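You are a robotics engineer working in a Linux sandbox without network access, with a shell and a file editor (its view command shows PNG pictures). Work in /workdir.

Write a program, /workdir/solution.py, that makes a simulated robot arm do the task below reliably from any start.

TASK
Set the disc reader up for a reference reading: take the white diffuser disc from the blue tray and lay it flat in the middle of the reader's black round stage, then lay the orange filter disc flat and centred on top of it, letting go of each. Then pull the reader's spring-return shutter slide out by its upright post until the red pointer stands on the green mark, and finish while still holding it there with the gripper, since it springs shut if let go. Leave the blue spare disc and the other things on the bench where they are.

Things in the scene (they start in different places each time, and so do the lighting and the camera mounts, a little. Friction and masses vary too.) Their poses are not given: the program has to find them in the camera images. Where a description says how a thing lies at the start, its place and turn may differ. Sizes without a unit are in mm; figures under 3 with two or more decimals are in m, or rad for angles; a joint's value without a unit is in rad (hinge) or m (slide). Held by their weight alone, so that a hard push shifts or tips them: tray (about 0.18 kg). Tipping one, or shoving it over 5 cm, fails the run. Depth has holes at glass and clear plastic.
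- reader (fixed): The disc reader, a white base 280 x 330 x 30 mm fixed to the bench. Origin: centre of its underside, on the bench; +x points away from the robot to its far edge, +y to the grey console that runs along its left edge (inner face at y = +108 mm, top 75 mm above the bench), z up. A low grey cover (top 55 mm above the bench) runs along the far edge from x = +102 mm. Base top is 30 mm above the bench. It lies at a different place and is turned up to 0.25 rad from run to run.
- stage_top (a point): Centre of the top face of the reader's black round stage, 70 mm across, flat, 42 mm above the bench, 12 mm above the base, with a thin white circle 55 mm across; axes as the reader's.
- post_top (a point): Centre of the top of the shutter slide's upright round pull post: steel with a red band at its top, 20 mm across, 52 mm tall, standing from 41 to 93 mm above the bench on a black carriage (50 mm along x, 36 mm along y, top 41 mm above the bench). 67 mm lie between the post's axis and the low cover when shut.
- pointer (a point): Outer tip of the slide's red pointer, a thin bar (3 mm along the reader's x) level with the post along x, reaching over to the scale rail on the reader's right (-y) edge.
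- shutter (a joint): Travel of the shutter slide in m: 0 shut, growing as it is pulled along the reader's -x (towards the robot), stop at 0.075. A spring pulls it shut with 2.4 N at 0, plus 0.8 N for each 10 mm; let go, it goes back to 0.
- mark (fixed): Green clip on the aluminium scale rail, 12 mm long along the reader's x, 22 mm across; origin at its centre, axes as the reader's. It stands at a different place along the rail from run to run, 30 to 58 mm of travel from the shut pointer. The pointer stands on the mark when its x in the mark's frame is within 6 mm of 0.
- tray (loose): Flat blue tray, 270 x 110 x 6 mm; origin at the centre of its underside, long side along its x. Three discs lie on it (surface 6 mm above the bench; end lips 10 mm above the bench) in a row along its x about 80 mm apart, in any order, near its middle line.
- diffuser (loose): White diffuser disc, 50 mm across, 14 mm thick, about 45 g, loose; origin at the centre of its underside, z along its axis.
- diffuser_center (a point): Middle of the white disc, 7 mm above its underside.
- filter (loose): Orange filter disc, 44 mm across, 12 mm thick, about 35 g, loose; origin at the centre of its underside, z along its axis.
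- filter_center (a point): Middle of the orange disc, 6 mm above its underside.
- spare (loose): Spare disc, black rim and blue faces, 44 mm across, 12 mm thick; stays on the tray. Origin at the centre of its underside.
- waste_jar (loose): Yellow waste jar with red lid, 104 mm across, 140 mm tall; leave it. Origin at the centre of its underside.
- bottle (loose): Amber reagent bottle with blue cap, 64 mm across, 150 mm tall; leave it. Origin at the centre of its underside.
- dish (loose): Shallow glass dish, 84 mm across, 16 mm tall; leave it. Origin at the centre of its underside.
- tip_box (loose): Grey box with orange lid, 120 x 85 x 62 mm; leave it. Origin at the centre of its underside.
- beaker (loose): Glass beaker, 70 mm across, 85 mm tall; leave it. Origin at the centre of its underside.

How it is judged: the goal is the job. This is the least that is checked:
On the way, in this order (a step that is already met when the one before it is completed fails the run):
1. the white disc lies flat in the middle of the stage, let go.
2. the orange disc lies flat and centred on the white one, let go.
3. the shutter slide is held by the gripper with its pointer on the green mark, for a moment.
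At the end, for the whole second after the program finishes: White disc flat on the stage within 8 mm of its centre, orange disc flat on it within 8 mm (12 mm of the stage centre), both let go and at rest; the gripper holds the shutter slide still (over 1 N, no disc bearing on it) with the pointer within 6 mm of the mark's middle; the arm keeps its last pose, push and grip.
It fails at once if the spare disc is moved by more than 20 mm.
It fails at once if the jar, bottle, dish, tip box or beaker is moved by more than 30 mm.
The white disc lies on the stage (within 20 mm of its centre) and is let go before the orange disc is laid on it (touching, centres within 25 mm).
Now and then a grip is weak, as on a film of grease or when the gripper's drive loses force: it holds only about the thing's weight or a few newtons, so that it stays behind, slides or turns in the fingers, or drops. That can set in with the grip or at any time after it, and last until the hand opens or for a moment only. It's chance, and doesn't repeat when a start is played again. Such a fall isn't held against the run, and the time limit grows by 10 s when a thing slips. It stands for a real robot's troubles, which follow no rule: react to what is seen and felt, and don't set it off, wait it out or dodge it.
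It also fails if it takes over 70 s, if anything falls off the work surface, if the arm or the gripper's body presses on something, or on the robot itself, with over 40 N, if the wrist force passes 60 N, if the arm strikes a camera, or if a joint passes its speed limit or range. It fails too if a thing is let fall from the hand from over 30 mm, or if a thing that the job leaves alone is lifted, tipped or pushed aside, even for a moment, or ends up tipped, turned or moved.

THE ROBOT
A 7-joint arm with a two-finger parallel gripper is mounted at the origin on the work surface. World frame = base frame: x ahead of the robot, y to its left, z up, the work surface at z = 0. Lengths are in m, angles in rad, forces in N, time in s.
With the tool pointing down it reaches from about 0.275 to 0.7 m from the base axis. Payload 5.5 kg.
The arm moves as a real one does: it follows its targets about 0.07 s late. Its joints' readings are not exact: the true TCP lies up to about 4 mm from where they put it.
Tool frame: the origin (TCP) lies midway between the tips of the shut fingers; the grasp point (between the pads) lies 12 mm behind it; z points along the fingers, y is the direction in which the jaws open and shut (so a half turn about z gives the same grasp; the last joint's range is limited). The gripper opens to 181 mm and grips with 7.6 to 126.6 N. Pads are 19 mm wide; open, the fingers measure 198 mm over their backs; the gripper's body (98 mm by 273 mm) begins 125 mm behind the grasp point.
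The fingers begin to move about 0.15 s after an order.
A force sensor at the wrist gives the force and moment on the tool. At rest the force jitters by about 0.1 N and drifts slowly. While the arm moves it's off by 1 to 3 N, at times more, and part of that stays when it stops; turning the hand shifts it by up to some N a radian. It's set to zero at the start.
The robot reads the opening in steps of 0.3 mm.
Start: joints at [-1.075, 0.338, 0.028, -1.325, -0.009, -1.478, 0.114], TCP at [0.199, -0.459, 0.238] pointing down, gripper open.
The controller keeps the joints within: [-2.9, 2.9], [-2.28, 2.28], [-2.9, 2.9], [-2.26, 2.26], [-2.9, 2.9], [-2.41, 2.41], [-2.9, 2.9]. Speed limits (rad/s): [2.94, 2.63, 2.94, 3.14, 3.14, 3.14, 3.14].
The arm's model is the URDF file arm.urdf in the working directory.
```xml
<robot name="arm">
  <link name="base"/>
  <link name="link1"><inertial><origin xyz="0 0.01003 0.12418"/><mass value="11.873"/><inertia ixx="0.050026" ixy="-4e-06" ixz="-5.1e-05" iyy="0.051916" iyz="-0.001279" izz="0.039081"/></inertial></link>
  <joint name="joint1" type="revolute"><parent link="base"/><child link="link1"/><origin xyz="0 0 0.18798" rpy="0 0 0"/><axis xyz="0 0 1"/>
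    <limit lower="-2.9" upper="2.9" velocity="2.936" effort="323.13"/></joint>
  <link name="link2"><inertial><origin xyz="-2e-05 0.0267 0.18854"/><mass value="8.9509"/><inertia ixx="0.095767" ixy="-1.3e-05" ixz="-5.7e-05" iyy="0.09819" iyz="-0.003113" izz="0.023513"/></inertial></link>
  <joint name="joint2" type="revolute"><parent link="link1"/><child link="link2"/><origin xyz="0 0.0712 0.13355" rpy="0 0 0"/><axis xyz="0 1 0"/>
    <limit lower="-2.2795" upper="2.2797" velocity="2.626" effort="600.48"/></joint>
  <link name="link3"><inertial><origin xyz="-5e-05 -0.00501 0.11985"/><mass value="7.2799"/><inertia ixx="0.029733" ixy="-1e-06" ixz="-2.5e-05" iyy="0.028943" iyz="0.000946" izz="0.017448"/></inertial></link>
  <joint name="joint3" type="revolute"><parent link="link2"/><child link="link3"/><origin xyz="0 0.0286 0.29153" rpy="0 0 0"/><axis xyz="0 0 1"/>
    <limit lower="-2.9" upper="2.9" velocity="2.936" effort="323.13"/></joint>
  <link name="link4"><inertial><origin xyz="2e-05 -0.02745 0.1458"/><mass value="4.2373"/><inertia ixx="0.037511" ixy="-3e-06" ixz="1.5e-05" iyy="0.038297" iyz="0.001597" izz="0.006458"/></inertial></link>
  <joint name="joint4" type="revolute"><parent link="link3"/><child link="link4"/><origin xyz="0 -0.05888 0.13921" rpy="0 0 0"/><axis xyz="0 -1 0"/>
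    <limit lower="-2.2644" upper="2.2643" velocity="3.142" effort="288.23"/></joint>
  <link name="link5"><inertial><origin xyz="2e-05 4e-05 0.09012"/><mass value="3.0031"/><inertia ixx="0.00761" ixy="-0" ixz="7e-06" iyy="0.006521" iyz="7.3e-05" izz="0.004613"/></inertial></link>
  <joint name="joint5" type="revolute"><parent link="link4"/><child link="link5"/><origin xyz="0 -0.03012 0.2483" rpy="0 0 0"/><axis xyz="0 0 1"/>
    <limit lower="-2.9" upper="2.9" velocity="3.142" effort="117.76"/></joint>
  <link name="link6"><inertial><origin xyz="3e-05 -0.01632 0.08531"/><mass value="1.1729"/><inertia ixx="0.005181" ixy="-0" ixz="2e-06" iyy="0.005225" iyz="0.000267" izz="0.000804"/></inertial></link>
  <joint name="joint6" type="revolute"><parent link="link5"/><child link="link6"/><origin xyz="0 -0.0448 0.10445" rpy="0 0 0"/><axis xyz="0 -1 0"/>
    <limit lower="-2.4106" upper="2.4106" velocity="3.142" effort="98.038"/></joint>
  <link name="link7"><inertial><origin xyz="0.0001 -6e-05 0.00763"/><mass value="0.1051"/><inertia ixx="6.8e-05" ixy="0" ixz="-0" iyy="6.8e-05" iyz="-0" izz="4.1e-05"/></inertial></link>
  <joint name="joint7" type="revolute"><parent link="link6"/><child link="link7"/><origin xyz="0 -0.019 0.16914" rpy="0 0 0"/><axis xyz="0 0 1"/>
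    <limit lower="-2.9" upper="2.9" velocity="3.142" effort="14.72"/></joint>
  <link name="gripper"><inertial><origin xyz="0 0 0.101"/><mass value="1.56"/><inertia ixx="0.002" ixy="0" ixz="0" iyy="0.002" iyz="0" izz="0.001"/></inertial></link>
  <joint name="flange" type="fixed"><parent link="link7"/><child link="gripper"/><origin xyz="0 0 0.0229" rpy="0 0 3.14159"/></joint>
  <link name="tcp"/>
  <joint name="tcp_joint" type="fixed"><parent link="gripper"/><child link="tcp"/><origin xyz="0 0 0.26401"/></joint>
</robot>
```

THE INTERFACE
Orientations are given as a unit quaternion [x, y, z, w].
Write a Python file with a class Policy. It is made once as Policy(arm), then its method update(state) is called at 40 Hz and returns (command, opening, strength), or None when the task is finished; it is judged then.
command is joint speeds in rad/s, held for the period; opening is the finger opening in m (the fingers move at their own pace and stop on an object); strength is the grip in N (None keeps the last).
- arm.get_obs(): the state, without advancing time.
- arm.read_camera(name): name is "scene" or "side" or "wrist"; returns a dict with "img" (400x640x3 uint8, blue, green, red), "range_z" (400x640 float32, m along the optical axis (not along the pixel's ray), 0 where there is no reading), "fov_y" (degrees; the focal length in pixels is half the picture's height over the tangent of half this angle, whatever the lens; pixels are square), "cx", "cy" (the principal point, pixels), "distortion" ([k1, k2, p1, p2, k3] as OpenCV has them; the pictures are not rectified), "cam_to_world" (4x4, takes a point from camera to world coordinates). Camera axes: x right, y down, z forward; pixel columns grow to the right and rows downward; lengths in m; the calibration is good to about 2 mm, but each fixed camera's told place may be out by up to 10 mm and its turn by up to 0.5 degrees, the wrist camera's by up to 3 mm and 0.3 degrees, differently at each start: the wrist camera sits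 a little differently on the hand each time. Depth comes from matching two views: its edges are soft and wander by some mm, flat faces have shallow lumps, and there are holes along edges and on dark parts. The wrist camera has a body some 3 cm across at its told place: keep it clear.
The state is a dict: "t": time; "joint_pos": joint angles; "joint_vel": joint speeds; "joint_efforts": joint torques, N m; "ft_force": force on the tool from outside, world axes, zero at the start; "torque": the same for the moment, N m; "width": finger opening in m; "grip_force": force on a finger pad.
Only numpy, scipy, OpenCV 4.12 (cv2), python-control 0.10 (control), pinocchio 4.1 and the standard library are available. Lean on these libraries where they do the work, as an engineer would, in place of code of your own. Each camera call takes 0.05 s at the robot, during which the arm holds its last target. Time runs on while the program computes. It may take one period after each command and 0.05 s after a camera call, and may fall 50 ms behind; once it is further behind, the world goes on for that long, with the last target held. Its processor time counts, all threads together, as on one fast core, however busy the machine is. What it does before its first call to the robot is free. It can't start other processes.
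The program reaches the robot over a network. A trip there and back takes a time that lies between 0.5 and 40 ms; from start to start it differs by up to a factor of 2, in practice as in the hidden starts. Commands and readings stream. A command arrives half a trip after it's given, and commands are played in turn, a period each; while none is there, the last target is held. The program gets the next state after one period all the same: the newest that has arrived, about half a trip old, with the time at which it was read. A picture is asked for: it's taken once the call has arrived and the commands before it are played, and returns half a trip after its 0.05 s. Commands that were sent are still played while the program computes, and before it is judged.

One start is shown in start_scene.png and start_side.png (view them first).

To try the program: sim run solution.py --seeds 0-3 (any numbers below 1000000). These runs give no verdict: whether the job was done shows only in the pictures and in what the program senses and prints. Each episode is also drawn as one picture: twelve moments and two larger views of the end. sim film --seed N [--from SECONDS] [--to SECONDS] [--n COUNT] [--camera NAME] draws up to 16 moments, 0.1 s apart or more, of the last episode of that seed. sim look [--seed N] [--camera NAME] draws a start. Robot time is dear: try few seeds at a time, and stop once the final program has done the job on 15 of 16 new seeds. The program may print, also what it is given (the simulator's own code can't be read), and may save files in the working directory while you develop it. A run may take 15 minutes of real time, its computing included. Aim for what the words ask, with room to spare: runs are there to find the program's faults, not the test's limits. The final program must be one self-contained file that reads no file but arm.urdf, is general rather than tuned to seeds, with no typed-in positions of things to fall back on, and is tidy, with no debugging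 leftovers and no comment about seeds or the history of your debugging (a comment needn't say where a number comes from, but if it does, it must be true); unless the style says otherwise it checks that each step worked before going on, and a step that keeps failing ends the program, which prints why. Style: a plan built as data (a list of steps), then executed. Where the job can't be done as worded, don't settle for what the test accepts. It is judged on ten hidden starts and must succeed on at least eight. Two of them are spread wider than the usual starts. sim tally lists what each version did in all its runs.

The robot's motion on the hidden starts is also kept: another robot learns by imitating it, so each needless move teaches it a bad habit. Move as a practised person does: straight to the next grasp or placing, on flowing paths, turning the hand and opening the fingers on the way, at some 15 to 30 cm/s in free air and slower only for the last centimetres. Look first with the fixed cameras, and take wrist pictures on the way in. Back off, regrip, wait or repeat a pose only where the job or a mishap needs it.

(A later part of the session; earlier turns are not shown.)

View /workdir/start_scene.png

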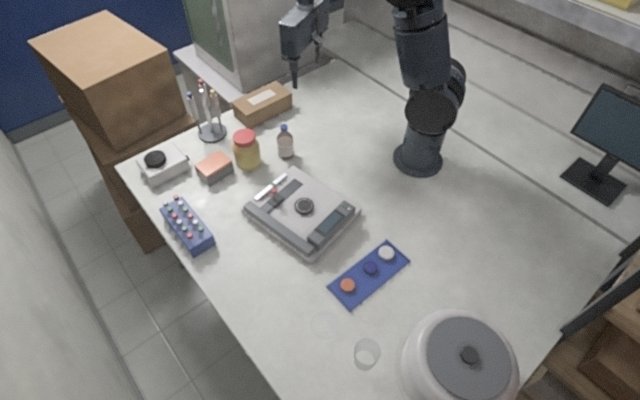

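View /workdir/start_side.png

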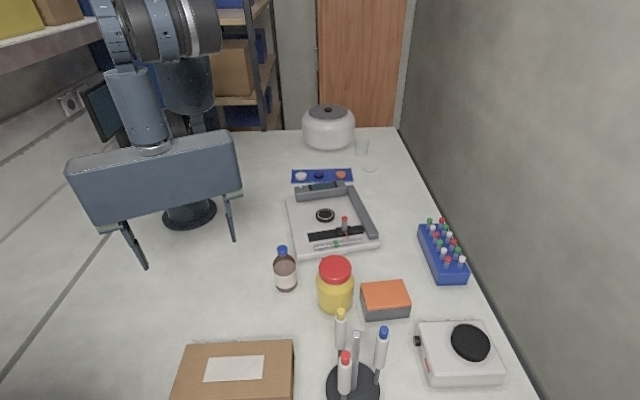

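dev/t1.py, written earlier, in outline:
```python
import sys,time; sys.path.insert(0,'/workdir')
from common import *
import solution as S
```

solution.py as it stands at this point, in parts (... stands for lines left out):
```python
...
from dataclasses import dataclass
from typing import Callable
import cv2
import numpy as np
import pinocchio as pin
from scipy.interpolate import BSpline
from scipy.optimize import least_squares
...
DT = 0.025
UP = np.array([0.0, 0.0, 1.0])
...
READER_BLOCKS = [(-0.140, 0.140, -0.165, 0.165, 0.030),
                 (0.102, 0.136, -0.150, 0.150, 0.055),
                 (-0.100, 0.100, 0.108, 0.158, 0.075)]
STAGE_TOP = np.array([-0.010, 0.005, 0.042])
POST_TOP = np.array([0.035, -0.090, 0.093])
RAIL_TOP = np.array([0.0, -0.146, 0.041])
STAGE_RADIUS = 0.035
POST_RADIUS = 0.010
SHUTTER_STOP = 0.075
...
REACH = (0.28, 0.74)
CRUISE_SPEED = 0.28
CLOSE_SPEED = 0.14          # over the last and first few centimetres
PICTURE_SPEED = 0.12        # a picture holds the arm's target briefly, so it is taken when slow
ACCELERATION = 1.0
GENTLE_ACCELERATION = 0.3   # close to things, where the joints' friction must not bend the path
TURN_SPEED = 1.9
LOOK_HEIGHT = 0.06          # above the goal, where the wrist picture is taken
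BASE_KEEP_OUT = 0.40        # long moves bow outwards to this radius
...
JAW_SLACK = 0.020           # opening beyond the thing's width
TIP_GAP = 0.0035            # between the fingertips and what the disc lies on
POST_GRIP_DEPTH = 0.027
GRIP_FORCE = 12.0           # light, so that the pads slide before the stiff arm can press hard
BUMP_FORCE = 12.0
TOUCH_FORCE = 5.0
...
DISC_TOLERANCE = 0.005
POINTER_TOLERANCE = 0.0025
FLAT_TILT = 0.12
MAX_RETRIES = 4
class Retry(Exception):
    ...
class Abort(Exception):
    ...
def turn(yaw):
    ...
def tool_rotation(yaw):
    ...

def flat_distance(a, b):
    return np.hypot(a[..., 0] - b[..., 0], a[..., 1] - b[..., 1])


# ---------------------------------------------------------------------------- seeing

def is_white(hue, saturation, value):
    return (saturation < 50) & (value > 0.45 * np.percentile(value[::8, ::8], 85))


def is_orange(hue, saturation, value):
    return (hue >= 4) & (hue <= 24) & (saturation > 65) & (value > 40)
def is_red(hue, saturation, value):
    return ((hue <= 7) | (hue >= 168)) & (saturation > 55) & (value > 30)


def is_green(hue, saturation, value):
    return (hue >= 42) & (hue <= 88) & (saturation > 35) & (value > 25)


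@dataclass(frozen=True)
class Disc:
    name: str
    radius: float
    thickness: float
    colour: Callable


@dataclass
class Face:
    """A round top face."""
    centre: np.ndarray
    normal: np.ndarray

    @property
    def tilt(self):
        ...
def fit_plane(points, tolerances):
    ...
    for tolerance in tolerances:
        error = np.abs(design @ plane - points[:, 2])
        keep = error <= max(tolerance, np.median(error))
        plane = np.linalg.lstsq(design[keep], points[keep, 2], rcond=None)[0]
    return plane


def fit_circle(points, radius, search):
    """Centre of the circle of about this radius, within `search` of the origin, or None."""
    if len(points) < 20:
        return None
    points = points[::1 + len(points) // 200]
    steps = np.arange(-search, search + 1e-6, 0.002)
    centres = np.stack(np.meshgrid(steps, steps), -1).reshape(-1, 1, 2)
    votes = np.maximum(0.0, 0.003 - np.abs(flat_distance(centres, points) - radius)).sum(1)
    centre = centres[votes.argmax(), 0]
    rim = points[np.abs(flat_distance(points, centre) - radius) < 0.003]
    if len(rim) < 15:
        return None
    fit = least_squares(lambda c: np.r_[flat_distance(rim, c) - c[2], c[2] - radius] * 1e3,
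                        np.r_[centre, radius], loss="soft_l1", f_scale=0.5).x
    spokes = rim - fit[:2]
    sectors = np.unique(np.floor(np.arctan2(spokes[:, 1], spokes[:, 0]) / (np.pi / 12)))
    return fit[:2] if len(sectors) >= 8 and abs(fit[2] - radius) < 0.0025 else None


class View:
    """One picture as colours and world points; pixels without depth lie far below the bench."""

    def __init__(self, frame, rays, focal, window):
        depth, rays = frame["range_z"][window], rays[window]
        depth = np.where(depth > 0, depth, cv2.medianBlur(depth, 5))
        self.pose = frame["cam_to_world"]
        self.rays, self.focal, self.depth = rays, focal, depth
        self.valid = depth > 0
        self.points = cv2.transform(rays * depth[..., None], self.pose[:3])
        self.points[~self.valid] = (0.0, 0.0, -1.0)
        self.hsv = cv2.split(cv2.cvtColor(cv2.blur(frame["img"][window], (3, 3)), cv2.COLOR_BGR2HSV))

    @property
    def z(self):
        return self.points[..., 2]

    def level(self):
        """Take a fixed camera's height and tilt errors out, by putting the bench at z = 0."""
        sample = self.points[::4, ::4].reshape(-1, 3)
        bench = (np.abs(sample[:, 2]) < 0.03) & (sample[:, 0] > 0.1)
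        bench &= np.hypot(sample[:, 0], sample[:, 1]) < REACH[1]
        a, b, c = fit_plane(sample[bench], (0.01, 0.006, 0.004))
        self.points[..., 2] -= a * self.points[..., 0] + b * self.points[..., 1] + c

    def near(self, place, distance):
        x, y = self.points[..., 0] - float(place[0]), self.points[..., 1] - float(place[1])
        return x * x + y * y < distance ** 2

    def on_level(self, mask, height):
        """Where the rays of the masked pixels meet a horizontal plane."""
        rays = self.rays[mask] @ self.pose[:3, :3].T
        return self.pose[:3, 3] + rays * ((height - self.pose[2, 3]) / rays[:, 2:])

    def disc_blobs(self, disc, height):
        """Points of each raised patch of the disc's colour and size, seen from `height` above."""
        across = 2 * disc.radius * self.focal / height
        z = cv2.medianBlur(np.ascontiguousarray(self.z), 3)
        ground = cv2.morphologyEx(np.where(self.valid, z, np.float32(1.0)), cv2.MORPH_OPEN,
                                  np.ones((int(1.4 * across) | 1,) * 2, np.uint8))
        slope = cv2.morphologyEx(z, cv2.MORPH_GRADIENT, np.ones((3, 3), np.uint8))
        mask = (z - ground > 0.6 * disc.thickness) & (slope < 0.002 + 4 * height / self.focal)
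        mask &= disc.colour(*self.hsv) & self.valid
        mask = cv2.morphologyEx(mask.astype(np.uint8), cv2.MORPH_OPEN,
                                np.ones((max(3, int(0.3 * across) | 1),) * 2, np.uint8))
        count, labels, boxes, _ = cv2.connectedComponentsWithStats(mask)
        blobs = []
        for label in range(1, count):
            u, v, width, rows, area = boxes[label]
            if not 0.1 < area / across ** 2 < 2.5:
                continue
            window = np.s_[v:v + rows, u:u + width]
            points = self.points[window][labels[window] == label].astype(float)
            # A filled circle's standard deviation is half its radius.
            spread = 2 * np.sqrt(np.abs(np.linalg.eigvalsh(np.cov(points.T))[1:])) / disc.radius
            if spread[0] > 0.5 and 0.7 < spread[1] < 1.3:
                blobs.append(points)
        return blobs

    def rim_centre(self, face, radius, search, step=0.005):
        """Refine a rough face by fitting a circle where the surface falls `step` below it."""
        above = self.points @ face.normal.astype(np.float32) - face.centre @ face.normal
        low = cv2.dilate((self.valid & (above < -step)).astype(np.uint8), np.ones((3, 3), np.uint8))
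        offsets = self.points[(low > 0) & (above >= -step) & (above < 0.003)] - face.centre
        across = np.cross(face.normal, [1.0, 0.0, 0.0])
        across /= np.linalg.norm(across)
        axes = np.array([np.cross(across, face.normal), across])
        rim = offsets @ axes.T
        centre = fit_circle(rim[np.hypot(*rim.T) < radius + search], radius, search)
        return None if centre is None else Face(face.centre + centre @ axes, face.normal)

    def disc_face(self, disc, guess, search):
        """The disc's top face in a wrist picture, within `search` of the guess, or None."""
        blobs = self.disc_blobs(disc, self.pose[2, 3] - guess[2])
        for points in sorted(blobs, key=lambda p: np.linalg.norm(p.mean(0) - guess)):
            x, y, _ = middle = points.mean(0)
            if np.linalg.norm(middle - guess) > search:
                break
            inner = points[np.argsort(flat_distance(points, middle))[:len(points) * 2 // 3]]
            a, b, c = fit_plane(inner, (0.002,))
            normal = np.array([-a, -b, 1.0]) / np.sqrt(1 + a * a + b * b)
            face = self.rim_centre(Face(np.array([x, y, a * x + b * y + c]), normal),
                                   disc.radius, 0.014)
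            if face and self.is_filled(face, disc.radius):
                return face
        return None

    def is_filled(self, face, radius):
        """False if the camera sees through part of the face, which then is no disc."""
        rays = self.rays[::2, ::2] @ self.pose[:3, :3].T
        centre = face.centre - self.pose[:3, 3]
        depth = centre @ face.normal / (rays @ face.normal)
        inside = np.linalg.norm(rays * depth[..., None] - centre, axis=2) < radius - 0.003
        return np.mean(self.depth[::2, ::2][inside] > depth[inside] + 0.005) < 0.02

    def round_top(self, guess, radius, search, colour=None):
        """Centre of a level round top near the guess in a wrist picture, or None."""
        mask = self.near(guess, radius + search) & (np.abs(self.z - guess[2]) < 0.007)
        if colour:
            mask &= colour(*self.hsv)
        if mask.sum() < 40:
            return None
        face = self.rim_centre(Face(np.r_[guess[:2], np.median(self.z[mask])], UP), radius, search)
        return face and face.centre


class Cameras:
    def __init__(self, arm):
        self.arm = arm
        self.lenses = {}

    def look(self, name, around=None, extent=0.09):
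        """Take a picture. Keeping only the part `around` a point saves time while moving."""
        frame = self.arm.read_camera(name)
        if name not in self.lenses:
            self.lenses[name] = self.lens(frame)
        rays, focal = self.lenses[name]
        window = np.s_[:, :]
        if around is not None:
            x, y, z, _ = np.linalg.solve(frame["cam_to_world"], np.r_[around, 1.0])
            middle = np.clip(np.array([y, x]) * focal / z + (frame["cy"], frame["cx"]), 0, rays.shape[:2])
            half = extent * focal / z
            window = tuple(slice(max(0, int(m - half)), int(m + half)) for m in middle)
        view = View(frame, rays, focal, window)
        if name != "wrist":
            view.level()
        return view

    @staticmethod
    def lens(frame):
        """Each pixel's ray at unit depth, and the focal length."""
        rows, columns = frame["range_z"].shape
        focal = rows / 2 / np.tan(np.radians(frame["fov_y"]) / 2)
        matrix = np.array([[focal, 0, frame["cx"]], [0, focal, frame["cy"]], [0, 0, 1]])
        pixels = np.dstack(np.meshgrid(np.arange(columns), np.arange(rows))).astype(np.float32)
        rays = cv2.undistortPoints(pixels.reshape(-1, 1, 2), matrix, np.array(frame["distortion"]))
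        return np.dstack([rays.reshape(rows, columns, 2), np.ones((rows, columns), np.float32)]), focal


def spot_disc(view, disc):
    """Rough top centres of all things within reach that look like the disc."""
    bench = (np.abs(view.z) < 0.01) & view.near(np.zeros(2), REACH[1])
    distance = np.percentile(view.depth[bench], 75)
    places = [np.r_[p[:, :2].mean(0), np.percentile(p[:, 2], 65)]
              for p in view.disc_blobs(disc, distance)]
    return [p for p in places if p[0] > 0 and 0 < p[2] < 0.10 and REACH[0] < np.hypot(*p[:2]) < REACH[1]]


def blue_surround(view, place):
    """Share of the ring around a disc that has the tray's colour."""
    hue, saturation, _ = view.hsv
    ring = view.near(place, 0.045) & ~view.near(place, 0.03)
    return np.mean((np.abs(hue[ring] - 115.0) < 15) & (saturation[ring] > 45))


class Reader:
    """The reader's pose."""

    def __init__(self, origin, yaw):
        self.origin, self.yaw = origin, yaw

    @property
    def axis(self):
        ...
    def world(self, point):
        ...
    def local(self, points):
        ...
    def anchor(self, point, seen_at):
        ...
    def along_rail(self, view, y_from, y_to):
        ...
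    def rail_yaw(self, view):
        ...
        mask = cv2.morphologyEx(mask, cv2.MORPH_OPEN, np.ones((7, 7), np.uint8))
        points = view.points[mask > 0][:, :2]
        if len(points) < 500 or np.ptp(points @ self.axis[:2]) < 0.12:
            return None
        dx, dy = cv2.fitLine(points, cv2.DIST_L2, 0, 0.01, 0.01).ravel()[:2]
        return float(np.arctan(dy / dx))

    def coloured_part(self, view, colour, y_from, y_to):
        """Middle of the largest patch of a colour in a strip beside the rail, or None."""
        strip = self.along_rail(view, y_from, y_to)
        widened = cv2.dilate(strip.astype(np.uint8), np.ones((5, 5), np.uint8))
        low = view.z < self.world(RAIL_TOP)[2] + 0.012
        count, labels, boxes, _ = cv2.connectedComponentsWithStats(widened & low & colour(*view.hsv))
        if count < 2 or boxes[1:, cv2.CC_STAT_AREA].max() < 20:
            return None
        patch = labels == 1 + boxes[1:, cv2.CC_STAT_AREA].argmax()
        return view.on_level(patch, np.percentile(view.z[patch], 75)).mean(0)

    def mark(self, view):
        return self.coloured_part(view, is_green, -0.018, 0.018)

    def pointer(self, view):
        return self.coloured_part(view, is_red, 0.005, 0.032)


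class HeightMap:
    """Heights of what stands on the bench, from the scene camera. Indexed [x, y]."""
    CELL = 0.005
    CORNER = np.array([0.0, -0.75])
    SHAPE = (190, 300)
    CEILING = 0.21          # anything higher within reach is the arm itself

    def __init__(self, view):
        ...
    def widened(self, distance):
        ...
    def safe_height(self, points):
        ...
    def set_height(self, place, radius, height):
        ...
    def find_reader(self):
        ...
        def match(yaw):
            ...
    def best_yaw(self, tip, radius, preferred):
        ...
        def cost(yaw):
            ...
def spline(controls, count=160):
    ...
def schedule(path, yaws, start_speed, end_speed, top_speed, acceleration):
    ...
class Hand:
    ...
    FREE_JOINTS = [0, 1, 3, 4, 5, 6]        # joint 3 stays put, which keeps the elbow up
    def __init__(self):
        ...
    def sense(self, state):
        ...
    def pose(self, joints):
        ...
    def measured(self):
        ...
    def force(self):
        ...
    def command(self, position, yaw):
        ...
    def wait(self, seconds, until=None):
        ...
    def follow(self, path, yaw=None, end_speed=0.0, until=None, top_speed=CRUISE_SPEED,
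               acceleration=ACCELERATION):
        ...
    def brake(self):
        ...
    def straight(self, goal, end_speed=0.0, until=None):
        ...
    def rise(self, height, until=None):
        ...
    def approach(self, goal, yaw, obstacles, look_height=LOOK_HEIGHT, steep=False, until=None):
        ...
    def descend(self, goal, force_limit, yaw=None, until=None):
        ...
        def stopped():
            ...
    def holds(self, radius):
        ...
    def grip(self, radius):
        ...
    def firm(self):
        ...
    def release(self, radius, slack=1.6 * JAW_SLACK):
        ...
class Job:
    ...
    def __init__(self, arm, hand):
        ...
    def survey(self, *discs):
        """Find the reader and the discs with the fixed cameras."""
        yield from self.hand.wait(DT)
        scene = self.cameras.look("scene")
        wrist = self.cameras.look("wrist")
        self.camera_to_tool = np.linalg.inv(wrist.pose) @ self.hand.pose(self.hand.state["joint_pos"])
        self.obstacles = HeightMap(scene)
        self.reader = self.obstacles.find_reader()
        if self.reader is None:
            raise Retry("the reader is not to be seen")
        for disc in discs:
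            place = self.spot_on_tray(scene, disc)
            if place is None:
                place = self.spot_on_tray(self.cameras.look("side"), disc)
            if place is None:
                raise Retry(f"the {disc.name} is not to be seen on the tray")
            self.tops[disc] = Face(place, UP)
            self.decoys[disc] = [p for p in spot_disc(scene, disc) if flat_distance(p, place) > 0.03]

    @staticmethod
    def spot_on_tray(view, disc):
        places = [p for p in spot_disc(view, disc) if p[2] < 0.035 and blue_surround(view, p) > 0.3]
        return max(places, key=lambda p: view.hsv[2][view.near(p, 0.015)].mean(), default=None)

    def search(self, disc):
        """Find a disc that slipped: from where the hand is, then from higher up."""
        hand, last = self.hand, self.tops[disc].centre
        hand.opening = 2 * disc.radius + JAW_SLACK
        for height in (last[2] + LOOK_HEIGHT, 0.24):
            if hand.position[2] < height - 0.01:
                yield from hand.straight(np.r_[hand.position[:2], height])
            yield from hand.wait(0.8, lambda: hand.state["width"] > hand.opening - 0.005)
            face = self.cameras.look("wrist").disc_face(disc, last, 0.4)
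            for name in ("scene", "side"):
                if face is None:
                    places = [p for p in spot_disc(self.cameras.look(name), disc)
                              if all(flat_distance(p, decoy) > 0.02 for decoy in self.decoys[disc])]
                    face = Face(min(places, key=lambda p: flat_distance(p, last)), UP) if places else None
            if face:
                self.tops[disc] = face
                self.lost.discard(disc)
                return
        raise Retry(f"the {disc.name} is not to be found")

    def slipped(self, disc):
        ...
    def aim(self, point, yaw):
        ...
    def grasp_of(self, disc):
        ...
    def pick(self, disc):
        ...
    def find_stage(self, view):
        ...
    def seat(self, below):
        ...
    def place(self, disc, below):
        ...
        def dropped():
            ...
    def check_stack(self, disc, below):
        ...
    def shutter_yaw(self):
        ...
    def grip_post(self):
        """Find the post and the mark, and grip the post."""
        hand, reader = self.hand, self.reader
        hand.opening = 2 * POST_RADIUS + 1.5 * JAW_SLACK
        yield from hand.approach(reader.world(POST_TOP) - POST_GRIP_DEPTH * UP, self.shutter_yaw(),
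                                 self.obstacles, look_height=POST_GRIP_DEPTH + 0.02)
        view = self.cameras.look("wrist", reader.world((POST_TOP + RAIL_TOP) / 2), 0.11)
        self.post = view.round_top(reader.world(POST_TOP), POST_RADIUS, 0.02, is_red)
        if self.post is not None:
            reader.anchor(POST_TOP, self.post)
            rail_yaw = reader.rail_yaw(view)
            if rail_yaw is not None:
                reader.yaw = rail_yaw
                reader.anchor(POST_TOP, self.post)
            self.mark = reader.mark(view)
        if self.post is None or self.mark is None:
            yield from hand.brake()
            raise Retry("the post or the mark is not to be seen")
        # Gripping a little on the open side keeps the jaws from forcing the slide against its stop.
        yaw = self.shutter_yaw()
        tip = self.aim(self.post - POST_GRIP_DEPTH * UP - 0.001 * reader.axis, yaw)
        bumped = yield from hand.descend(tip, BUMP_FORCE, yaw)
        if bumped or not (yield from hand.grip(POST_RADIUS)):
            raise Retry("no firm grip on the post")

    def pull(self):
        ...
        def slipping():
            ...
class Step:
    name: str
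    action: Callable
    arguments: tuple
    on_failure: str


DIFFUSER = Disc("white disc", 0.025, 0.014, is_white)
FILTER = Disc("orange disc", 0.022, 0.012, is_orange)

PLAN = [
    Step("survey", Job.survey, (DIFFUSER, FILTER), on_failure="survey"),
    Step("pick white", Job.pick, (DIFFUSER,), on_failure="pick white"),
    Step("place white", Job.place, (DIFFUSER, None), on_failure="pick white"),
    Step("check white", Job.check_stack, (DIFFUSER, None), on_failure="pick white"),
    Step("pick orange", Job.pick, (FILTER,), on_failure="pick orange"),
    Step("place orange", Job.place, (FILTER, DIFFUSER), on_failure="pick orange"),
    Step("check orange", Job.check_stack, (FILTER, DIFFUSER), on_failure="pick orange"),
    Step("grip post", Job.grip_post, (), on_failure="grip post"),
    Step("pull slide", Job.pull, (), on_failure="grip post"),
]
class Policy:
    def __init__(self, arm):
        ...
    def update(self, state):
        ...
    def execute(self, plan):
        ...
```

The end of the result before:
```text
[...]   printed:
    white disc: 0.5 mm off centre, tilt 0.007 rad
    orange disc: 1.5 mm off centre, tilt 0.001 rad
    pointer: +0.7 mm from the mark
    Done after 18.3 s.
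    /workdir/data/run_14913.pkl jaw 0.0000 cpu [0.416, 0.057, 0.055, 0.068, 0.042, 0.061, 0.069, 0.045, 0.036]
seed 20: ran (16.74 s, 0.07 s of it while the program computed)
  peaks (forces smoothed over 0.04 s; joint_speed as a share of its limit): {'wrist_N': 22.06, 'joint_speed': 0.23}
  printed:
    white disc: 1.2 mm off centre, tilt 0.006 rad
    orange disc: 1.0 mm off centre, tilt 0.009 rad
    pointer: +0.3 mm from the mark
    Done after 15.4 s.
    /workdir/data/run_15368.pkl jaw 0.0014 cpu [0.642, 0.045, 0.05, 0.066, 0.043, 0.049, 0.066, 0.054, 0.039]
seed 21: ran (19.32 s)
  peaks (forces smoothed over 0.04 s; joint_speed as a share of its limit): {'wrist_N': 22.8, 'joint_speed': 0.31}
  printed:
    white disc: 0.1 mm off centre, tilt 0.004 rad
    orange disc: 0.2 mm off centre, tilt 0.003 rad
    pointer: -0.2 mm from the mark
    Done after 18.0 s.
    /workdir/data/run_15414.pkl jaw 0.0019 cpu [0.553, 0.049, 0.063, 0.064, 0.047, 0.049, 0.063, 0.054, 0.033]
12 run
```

```bash
cd /workdir; cat > dev/t5.py <<'E'
from t1 import *
log,pics=pickle.load(open('data/run_14769.pkl','rb'))
sc=[c for n,t,c in pics if n=='scene']; sd=[c for n,t,c in pics if n=='side']
v=V(sc[0],1); p=S.Job.spot_on_tray(V(sc[-1],1),S.FILTER); print(p,[np.percentile(a[v.near(p,.015)],[5,50,95]) for a in v.hsv],S.spot_disc(v,S.FILTER),S.blue_surround(v,p))
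m_=v.near(p,.045)&~v.near(p,.03); print([np.percentile(a[m_],[5,50,95]) for a in v.hsv])
l2,p2=pickle.load(open('data/old/run_6314.pkl','rb'))
w=[c for n,t,c in p2 if abs(t-9.5)<.2][0]
cv2.imwrite('dev/a.png',np.vstack([np.hstack([sc[0]['img'],sd[0]['img']]),np.hstack([cv2.resize(sc[0]['img'][220:320,320:480],(640,400)),w['img']])]))
for f in sorted(glob.glob('data/run_*')+glob.glob('data/old/*')):
    log,pics=pickle.load(open(f,'rb')); v=V([c for n,t,c in pics if n=='scene'][-1],1)
    print(f,end=' ')
    for d_ in (S.DIFFUSER,S.FILTER):
        p=S.Job.spot_on_tray(v,d_); m_=v.near(p,.045)&~v.near(p,.03)
        print(p.round(3),[int(np.median(a[v.near(p,.015)])) for a in v.hsv],[int(np.median(a[m_])) for a in v.hsv],end=' ')
    print()
E
python dev/t5.py
```

View /workdir/dev/a.png

```text
Traceback (most recent call last):
  File "/workdir/dev/t5.py", line 4, in <module>
    v=V(sc[0],1); p=S.Job.spot_on_tray(V(sc[-1],1),S.FILTER); print(p,[np.percentile(a[v.near(p,.015)],[5,50,95]) for a in v.hsv],S.spot_disc(v,S.FILTER),S.blue_surround(v,p))
                                                                                       ~~~~~~^^^^^^^^
  File "/workdir/solution.py", line 174, in near
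    x, y = self.points[..., 0] - float(place[0]), self.points[..., 1] - float(place[1])
                                       ~~~~~^^^
TypeError: 'NoneType' object is not subscriptable
```

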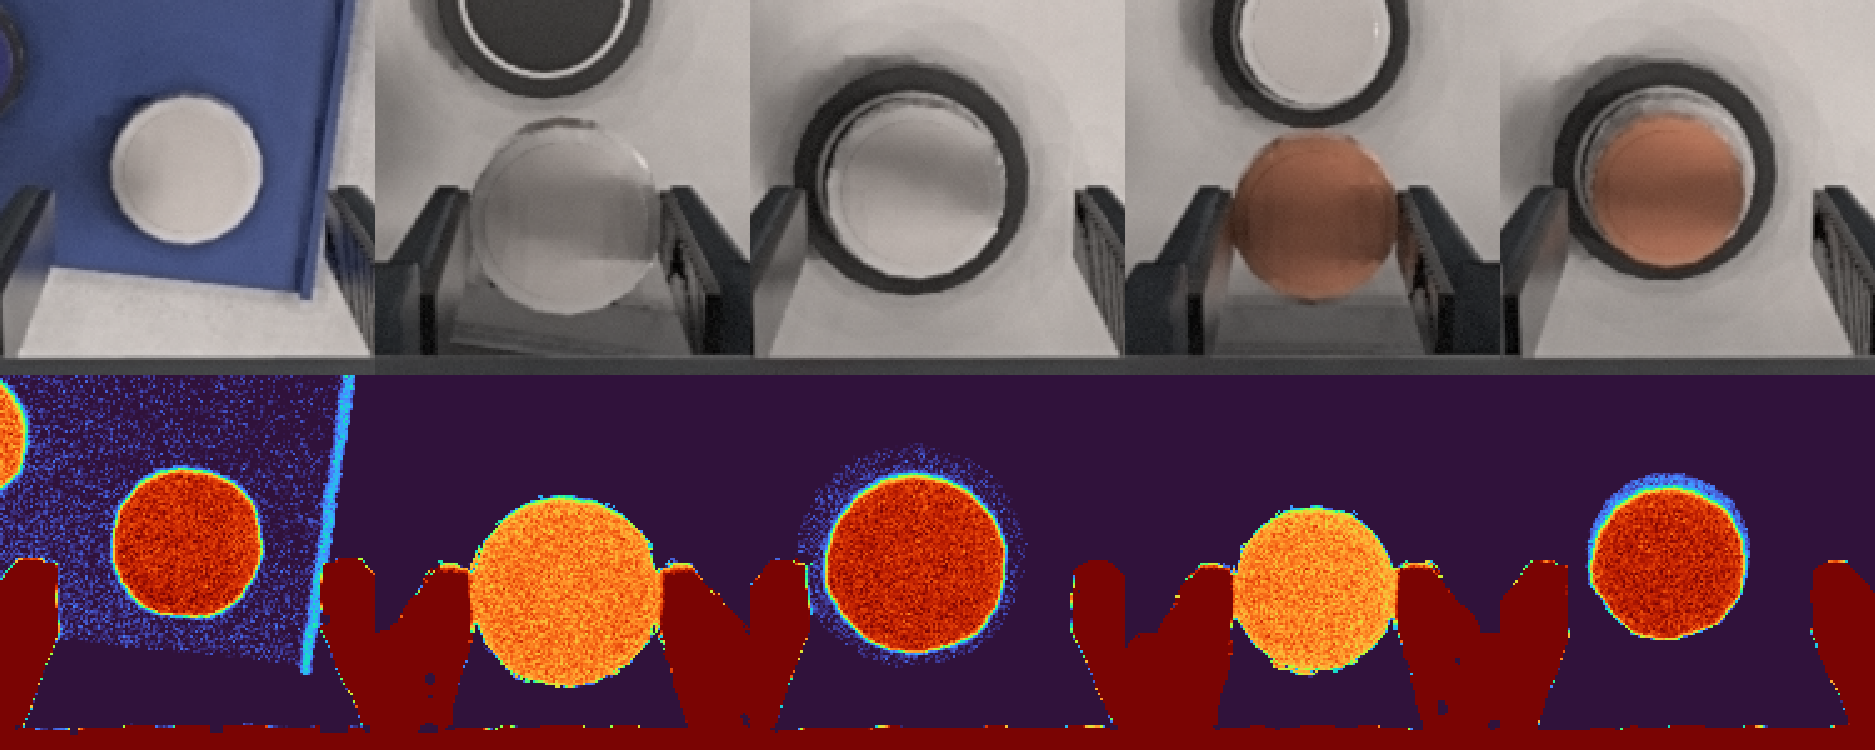

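```bash
cd /workdir; sed -i 's/V(sc\[-1\],1),S.FILTER/V(sd[-1],1),S.FILTER/; s/p=S.Job.spot_on_tray(v,d_); m_=/p=S.Job.spot_on_tray(v,d_)\n        if p is None: continue\n        m_=/' dev/t5.py; python dev/t5.py
```

View /workdir/dev/a.png

```text
[0.3782 0.2817 0.0179] [array([ 3.75,  7.  , 50.25]), array([46.75, 73.5 , 81.  ]), array([183.25, 193.  , 196.  ])] [] 0.7052631578947368
[array([113., 115., 134.]), array([  9.2,  74. , 103. ]), array([119., 145., 178.])]
data/old/run_6313.pkl [0.467 0.269 0.02 ] [85, 5, 162] [113, 104, 126] [0.333 0.328 0.018] [7, 93, 141] [114, 103, 114] 
data/old/run_6314.pkl [0.441 0.354 0.021] [30, 2, 199] [113, 108, 168] [0.532 0.343 0.02 ] [8, 100, 194] [113, 116, 166] 
data/old/run_6316.pkl [0.477 0.262 0.021] [130, 3, 154] [114, 129, 103] [0.555 0.214 0.019] [8, 109, 151] [114, 124, 113] 
data/old/run_6317.pkl [0.39  0.361 0.021] [22, 8, 181] [113, 121, 137] [0.552 0.385 0.02 ] [8, 107, 191] [113, 100, 146] 
data/run_10768.pkl [0.605 0.301 0.018] [113, 5, 200] [113, 99, 164] [0.457 0.37  0.019] [7, 87, 194] [114, 95, 167] 
data/run_10770.pkl [0.439 0.288 0.018] [120, 1, 179] [113, 126, 130] [0.609 0.334 0.018] [8, 110, 172] [113, 122, 137] 
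data/run_10771.pkl [0.495 0.286 0.019] [107, 9, 180] [112, 132, 142] [0.409 0.293 0.019] [8, 104, 168] [112, 125, 139] 
data/run_10772.pkl [0.585 0.274 0.02 ] [150, 5, 150] [114, 113, 124] [0.66  0.239 0.018] [7, 102, 146] [114, 114, 129] 
data/run_12785.pkl [0.336 0.298 0.02 ] [130, 2, 171] [113, 93, 133] [0.404 0.24  0.018] [7, 86, 164] [114, 94, 140] 
data/run_12864.pkl [0.594 0.34  0.02 ] [165, 6, 168] [113, 133, 141] [0.457 0.262 0.016] [7, 107, 165] [114, 128, 140] 
data/run_12894.pkl [0.453 0.305 0.02 ] [20, 4, 174] [113, 124, 133] [0.529 0.289 0.017] [8, 106, 174] [113, 121, 144] 
data/run_13186.pkl [0.527 0.251 0.021] [90, 3, 183] [112, 117, 130] [0.687 0.221 0.018] [8, 106, 175] [113, 117, 141] 
data/run_14769.pkl [0.566 0.242 0.019] [30, 1, 187] [113, 106, 147] 
data/run_14913.pkl [0.567 0.324 0.021] [30, 2, 171] [113, 118, 122] [0.406 0.35  0.019] [8, 109, 157] [114, 122, 119] 
data/run_15368.pkl [0.54  0.194 0.021] [120, 3, 182] [114, 89, 149] [0.453 0.176 0.019] [7, 76, 191] [114, 76, 165] 
data/run_15414.pkl [0.622 0.306 0.019] [8, 6, 173] [113, 120, 122] [0.538 0.29  0.016] [8, 114, 165] [113, 117, 121]
```

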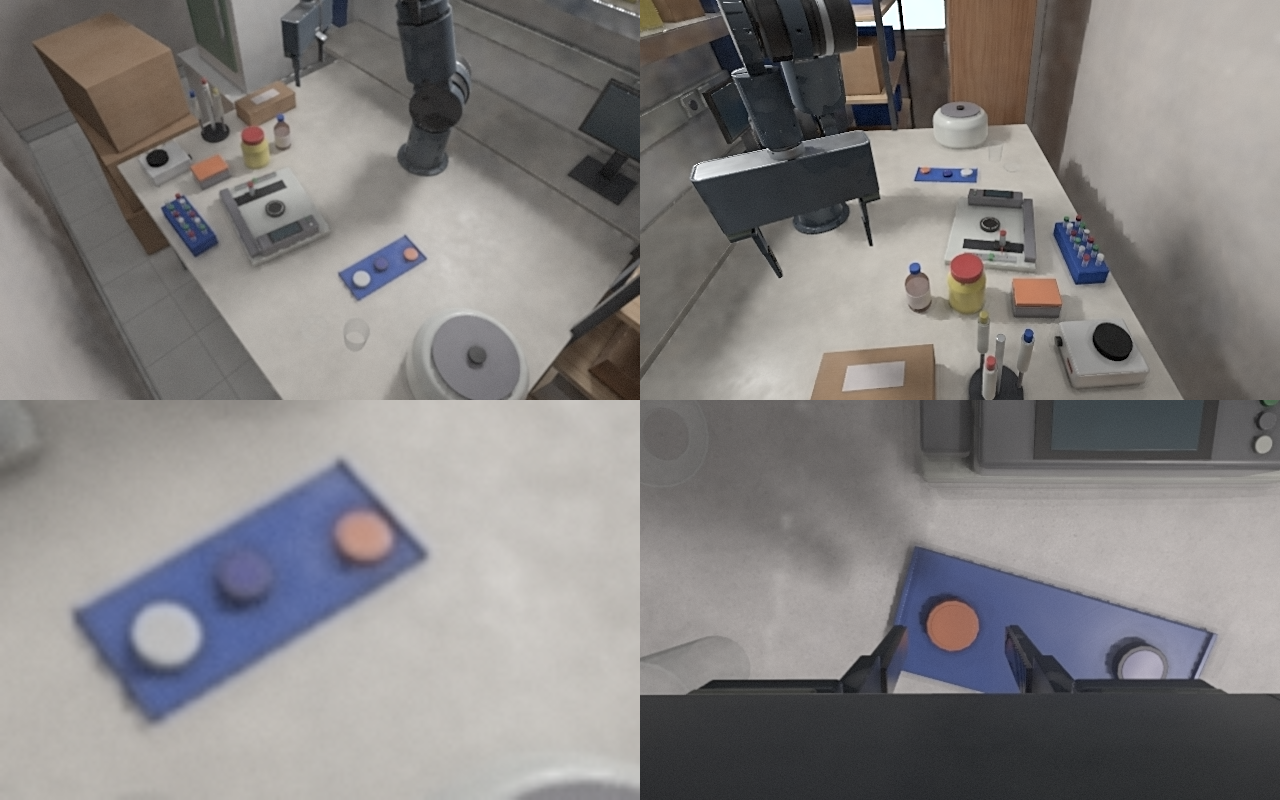

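```bash
cd /workdir; python - <<'E'
s=open('solution.py').read()
def rep(a,b):
    global s
    assert s.count(a)==1,(s.count(a),a)
    s=s.replace(a,b)
def between(a,b,new):
    global s
    i=s.index(a); j=s.index(b,i); s=s[:i]+new+s[j:]
between("def is_white","@dataclass\nclass Face",'''# Colours are compared by differences between the blue, green and red channels, because glare
# adds to all three alike.
REDNESS = np.array([-0.5, -0.5, 1.0], np.float32)
GREENNESS = np.array([-0.5, 1.0, -0.5], np.float32)
BLUENESS = np.array([1.0, 0.0, -1.0], np.float32)


def whiteness(colour):
    return colour.min() - 2 * np.ptp(colour) - 60


def orangeness(colour):
    return colour @ REDNESS - 15


@dataclass(frozen=True)
class Disc:
    name: str
    radius: float
    thickness: float
    likeness: Callable      # of a colour to this disc's; positive if it could be the same


''')
rep('''def fit_circle(points, radius, search):
    """Centre of the circle of about this radius, within `search` of the origin, or None."""''','''def fit_circle(points, radius, search, coverage):
    """Centre of a circle within `search` of the origin, or None if too little of it is seen."""''')
rep("len(sectors) >= 8 and","len(sectors) >= 24 * coverage and")
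rep('''        self.hsv = cv2.split(cv2.cvtColor(cv2.blur(frame["img"][window], (3, 3)), cv2.COLOR_BGR2HSV))''','''        self.colours = cv2.blur(frame["img"][window], (3, 3)).astype(np.float32)''')
rep('''    def disc_blobs(self, disc, height):
        """Points of each raised patch of the disc's colour and size, seen from `height` above."""
        across = 2 * disc.radius * self.focal / height''','''    def disc_blobs(self, disc, distance, allowed=True):
        """(points, likeness) of each raised, smooth patch of the disc's size at about this range."""
        across = 2 * disc.radius * self.focal / distance''')
rep("4 * height / self.focal","4 * distance / self.focal")
rep("mask &= disc.colour(*self.hsv) & self.valid","mask &= self.valid & allowed")
rep('''            points = self.points[window][labels[window] == label].astype(float)
''','''            patch = labels[window] == label
            points = self.points[window][patch].astype(float)
''')
rep("                blobs.append(points)","                blobs.append((points, disc.likeness(np.median(self.colours[window][patch], axis=0))))")
rep("def rim_centre(self, face, radius, search, step=0.005):","def rim_centre(self, face, radius, search, coverage=0.33, step=0.005):")
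rep("< radius + search], radius, search)","< radius + search], radius, search, coverage)")
rep('''    def disc_face(self, disc, guess, search):
        """The disc's top face in a wrist picture, within `search` of the guess, or None."""
        blobs = self.disc_blobs(disc, self.pose[2, 3] - guess[2])
''','''    def disc_face(self, disc, guess, search):
        """The disc's top face in a wrist picture, within `search` of the guess, or None.

        Close to the guess its place and size identify it; farther off its colour must too.
        """
        blobs = [points for points, likeness in self.disc_blobs(disc, self.pose[2, 3] - guess[2])
                 if likeness > 0 or np.linalg.norm(points.mean(0) - guess) < 0.025]
''')
rep('''                                   disc.radius, 0.014)
            if face and self''','''                                   disc.radius, 0.014, coverage=0.55)
            if face and face.tilt < 1.0 and self''')
rep(", search, colour=None):",", search):")
rep('''        if colour:
            mask &= colour(*self.hsv)
''','')
rep(", 0.02, is_red)",", 0.02)")
between("def spot_disc","class Reader",'''def spot_disc(view, disc):
    """Rough top centres of what could be the disc in a fixed camera's view, likeliest first."""
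    bench = (np.abs(view.z) < 0.01) & view.near(np.zeros(2), REACH[1])
    blobs = view.disc_blobs(disc, np.percentile(view.depth[bench], 75), view.colours @ BLUENESS < 20)
    places = [np.r_[points[:, :2].mean(0), np.percentile(points[:, 2], 65)]
              for points, likeness in sorted(blobs, key=lambda blob: -blob[1]) if likeness > 0]
    return [p for p in places if p[0] > 0 and 0 < p[2] < 0.10 and REACH[0] < np.hypot(*p[:2]) < REACH[1]]


def spot_on_tray(view, disc):
    """The likeliest place for the disc that is low and has blue around it, or None."""
    for place in spot_disc(view, disc):
        around = view.colours[view.near(place, 0.045) & ~view.near(place, 0.03)]
        if place[2] < 0.035 and np.mean(around @ BLUENESS > 20) > 0.3:
            return place
    return None


''')
between("    def coloured_part","class HeightMap",'''    def coloured_part(self, view, tint, y_from, y_to):
        """Middle of the patch with the most of a tint in a strip beside the rail, or None."""
        strip = cv2.dilate(self.along_rail(view, y_from, y_to).astype(np.uint8), np.ones((5, 5))) > 0
        strip &= view.z < self.world(RAIL_TOP)[2] + 0.012
        if strip.sum() < 50:
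            return None
        strength = view.colours @ tint
        strength -= np.median(strength[view.valid])
        mask = strip & (strength > max(6.0, 0.5 * np.sort(strength[strip])[-15]))
        count, labels, boxes, _ = cv2.connectedComponentsWithStats(mask.astype(np.uint8))
        if count < 2 or boxes[1:, cv2.CC_STAT_AREA].max() < 20:
            return None
        patch = labels == 1 + boxes[1:, cv2.CC_STAT_AREA].argmax()
        return view.on_level(patch, np.percentile(view.z[patch], 75)).mean(0)

    def mark(self, view):
        return self.coloured_part(view, GREENNESS, -0.018, 0.018)

    def pointer(self, view):
        return self.coloured_part(view, REDNESS, 0.005, 0.032)


''')
between("    @staticmethod\n    def spot_on_tray","    def search","")
s=s.replace("self.spot_on_tray","spot_on_tray").replace("0.014, is_white)","0.014, whiteness)").replace("0.012, is_orange)","0.012, orangeness)")
open('solution.py','w').write(s)
E
cat > dev/t6.py <<'E'
from t1 import *
for f in sorted(glob.glob('data/run_*')+glob.glob('data/old/*')):
    log,pics=pickle.load(open(f,'rb')); v=V([c for n,t,c in pics if n=='scene'][0],1)
    H=S.HeightMap(v); r=H.find_reader()
    print(f,r.origin,round(r.yaw,2),[(S.spot_on_tray(v,d_).round(3),len(S.spot_disc(v,d_))) for d_ in (S.DIFFUSER,S.FILTER)])
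    W=[(t,c) for n,t,c in pics if n=='wrist' and t>2]
    print('   ',end='')
    for t,c in W:
        v=V(c); seen=[]
        for dsc in (S.DIFFUSER,S.FILTER):
            for z in (.02,.06,.12):
              for b,l in v.disc_blobs(dsc,v.pose[2,3]-z):
                fc=v.disc_face(dsc,b.mean(0),.01)
                if fc and not any(np.linalg.norm(fc.centre-p)<.005 and a.lower()==dsc.name[0] for a,p,_ in seen): seen.append((dsc.name[0],fc.centre.round(3),l))
        print(*[f'{a}{b[2]*1e3:.0f}({l:.0f})' for a,b,l in seen],end=' | ')
    v=V(W[-2][1]); p=v.round_top(r.world(S.POST_TOP),.01,.028); r.anchor(S.POST_TOP,p); y=r.rail_yaw(v); dy=y-r.yaw; r.yaw=y; r.anchor(S.POST_TOP,p)
    mk=r.mark(v); pt=r.pointer(v); v=V(W[-1][1]); m2=r.mark(v)
    print('dyaw %.3f'%dy,'shut ptr %.1f'%((pt-p)@r.axis*1e3),'travel %.1f'%((p-mk)@r.axis*1e3),'end %.1f'%((r.pointer(v)-m2)@r.axis*1e3),'mark y %.1f'%(r.local(m2)[1]*1e3))
E
python dev/t6.py
```

```text
data/old/run_6313.pkl [ 0.565 -0.035  0.   ] -0.25 [(array([0.469, 0.269, 0.02 ]), 3), (array([0.331, 0.328, 0.017]), 4)]
   w21(70) o21(-8) o19(-24) | w125(72) o125(-8) | w57(83) o57(-7) | o19(-40) o19(48) | w57(55) o57(-10) o134(44) | o69(54) |  |  | dyaw -0.001 shut ptr 0.5 travel 34.6 end 1.4 mark y -146.0
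data/old/run_6314.pkl [0.485 0.045 0.   ] 0.23 [(array([0.443, 0.354, 0.021]), 2), (array([0.529, 0.343, 0.019]), 1)]
   w21(94) o20(36) o21(-8) | w126(83) o126(-8) | w58(102) o58(-7) | o19(46) o19(-22) | w58(84) o58(-8) o139(44) | o70(56) |  |  | dyaw -0.009 shut ptr 0.5 travel 48.5 end 1.1 mark y -145.9
data/old/run_6316.pkl [ 0.485 -0.07   0.   ] -0.19 [(array([0.476, 0.262, 0.021]), 3), (array([0.556, 0.214, 0.018]), 1)]
   w18(88) o16(54) o18(-8) | w128(87) | w55(101) o55(-10) | o16(46) | w54(82) o137(45) | o67(52) |  |  | dyaw -0.024 shut ptr -0.1 travel 41.3 end 0.1 mark y -146.9
data/old/run_6317.pkl [ 0.57  -0.135  0.   ] 0.05 [(array([0.39 , 0.362, 0.021]), 2), (array([0.551, 0.384, 0.019]), 1)]
   w22(80) o21(48) o20(-40) o22(-4) | w122(68) o122(-6) | w58(84) o58(-6) | o20(61) o19(-45) | w58(69) o58(-6) o138(45) | o70(56) |  |  | dyaw -0.016 shut ptr 0.2 travel 55.0 end 0.9 mark y -146.1
data/run_10768.pkl [ 0.575 -0.1    0.   ] -0.17 [(array([0.604, 0.299, 0.018]), 3), (array([0.457, 0.37 , 0.018]), 1)]
   w18(86) o18(-8) | w127(60) o127(-10) | w55(98) o55(-7) | o17(-32) o17(54) | w55(76) o55(-8) o135(36) | o67(58) |  |  | dyaw -0.008 shut ptr 0.4 travel 43.1 end 0.4 mark y -145.8
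data/run_10770.pkl [ 0.59 -0.06  0.  ] -0.16 [(array([0.437, 0.289, 0.018]), 3), (array([0.607, 0.332, 0.018]), 2)]
   w23(91) o22(48) o21(-38) o23(-10) | w124(86) o124(-11) | w58(105) o58(-10) | o19(-40) o20(51) | w58(75) o58(-10) o139(43) | o70(52) |  |  | dyaw -0.010 shut ptr 0.3 travel 47.8 end 0.9 mark y -145.9
data/run_10771.pkl [ 0.635 -0.13   0.   ] -0.12 [(array([0.495, 0.286, 0.019]), 2), (array([0.408, 0.293, 0.018]), 3)]
   w22(114) o20(-32) o22(-10) | w123(85) o123(-8) | w58(100) o58(-8) | o20(41) o20(-38) | w58(59) o58(-10) o135(41) | o70(49) |  |  | dyaw -0.011 shut ptr 0.2 travel 55.5 end -0.7 mark y -146.2
data/run_10772.pkl [ 0.565 -0.195  0.   ] -0.23 [(array([0.584, 0.274, 0.02 ]), 4), (array([0.661, 0.238, 0.018]), 1)]
   w19(72) o16(44) o19(-10) | w123(71) o123(-10) | w55(88) o55(-10) | o16(40) o17(-36) | w55(78) o55(-10) o135(40) | o67(49) |  |  | dyaw -0.008 shut ptr -0.3 travel 54.0 end -0.9 mark y -146.2
data/run_12785.pkl [ 0.615 -0.105  0.   ] 0.18 [(array([0.336, 0.299, 0.02 ]), 2), (array([0.405, 0.241, 0.018]), 1)]
   w21(73) o20(-34) o19(38) o21(-10) | w121(70) o121(-9) | w57(90) o57(-8) | o19(-34) o19(41) | w57(77) o57(-9) o135(38) | o69(46) |  |  | dyaw -0.011 shut ptr 0.6 travel 39.3 end -0.3 mark y -146.1
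data/run_12864.pkl [ 0.53 -0.08  0.  ] -0.23 [(array([0.593, 0.341, 0.02 ]), 2), (array([0.458, 0.265, 0.016]), 2)]
   w22(72) o19(40) o19(-36) o22(-8) | w123(67) | w58(91) o58(-7) | o20(36) | w58(69) o58(-7) o138(37) | o70(46) |  |  | dyaw -0.004 shut ptr 0.5 travel 41.4 end 1.2 mark y -145.8
data/run_12894.pkl [ 0.51  -0.095  0.   ] -0.07 [(array([0.453, 0.305, 0.02 ]), 4), (array([0.532, 0.289, 0.017]), 3)]
   w22(83) o20(-39) o20(46) o22(-10) | w124(60) o124(-10) | w58(76) o58(-9) | o20(-40) o20(42) | w58(67) o58(-10) o142(36) | o70(42) |  |  | dyaw -0.009 shut ptr 0.3 travel 40.3 end -0.3 mark y -146.1
data/run_13186.pkl [ 0.51 -0.18  0.  ] -0.06 [(array([0.527, 0.252, 0.021]), 2), (array([0.688, 0.222, 0.018]), 2)]
   w22(121) o20(55) o20(-40) o22(-10) | w125(95) o125(-10) | w58(121) o58(-10) | w20(-43) o20(50) o20(-32) | w58(103) o58(-10) o138(46) | o70(56) |  |  | dyaw -0.017 shut ptr 0.3 travel 51.8 end 0.5 mark y -146.8
data/run_14769.pkl [ 0.62 -0.14  0.  ] -0.22 [(array([0.567, 0.242, 0.019]), 2), (array([0.386, 0.282, 0.017]), 1)]
   w22(56) o22(-8) | w125(45) o125(-10) | w58(65) o58(-10) | o21(-36) o20(54) | w58(86) o58(-8) o135(30) | o70(40) |  |  | dyaw -0.004 shut ptr 0.2 travel 30.2 end 0.4 mark y -146.2
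data/run_14913.pkl [ 0.485 -0.145  0.   ] -0.22 [(array([0.568, 0.324, 0.022]), 4), (array([0.406, 0.351, 0.018]), 2)]
   w19(65) o19(-10) o17(-36) | w125(69) | w56(88) o56(-10) | o18(-38) o18(46) | w56(71) o56(-10) o134(42) | o68(50) |  |  | dyaw -0.014 shut ptr 0.3 travel 48.5 end 1.1 mark y -146.1
data/run_15368.pkl [ 0.49 -0.09  0.  ] 0.03 [(array([0.539, 0.195, 0.021]), 3), (array([0.451, 0.171, 0.018]), 2)]
   w21(119) o20(-43) o21(-9) | w126(75) o126(-11) | w57(87) o57(-10) | o19(51) o20(-42) | w57(77) o57(-10) o138(37) | o69(45) |  |  | dyaw -0.022 shut ptr 0.6 travel 45.9 end 0.6 mark y -146.2
data/run_15414.pkl [ 0.48  -0.195  0.   ] -0.2 [(array([0.622, 0.306, 0.02 ]), 2), (array([0.539, 0.291, 0.016]), 2)]
   w21(59) o21(-5) o19(-29) | w124(78) o124(-4) | w58(106) o58(-3) | o19(-30) o19(62) | w58(79) o58(-4) o140(48) | o70(66) |  |  | dyaw -0.007 shut ptr -0.0 travel 40.2 end -0.1 mark y -145.8
```

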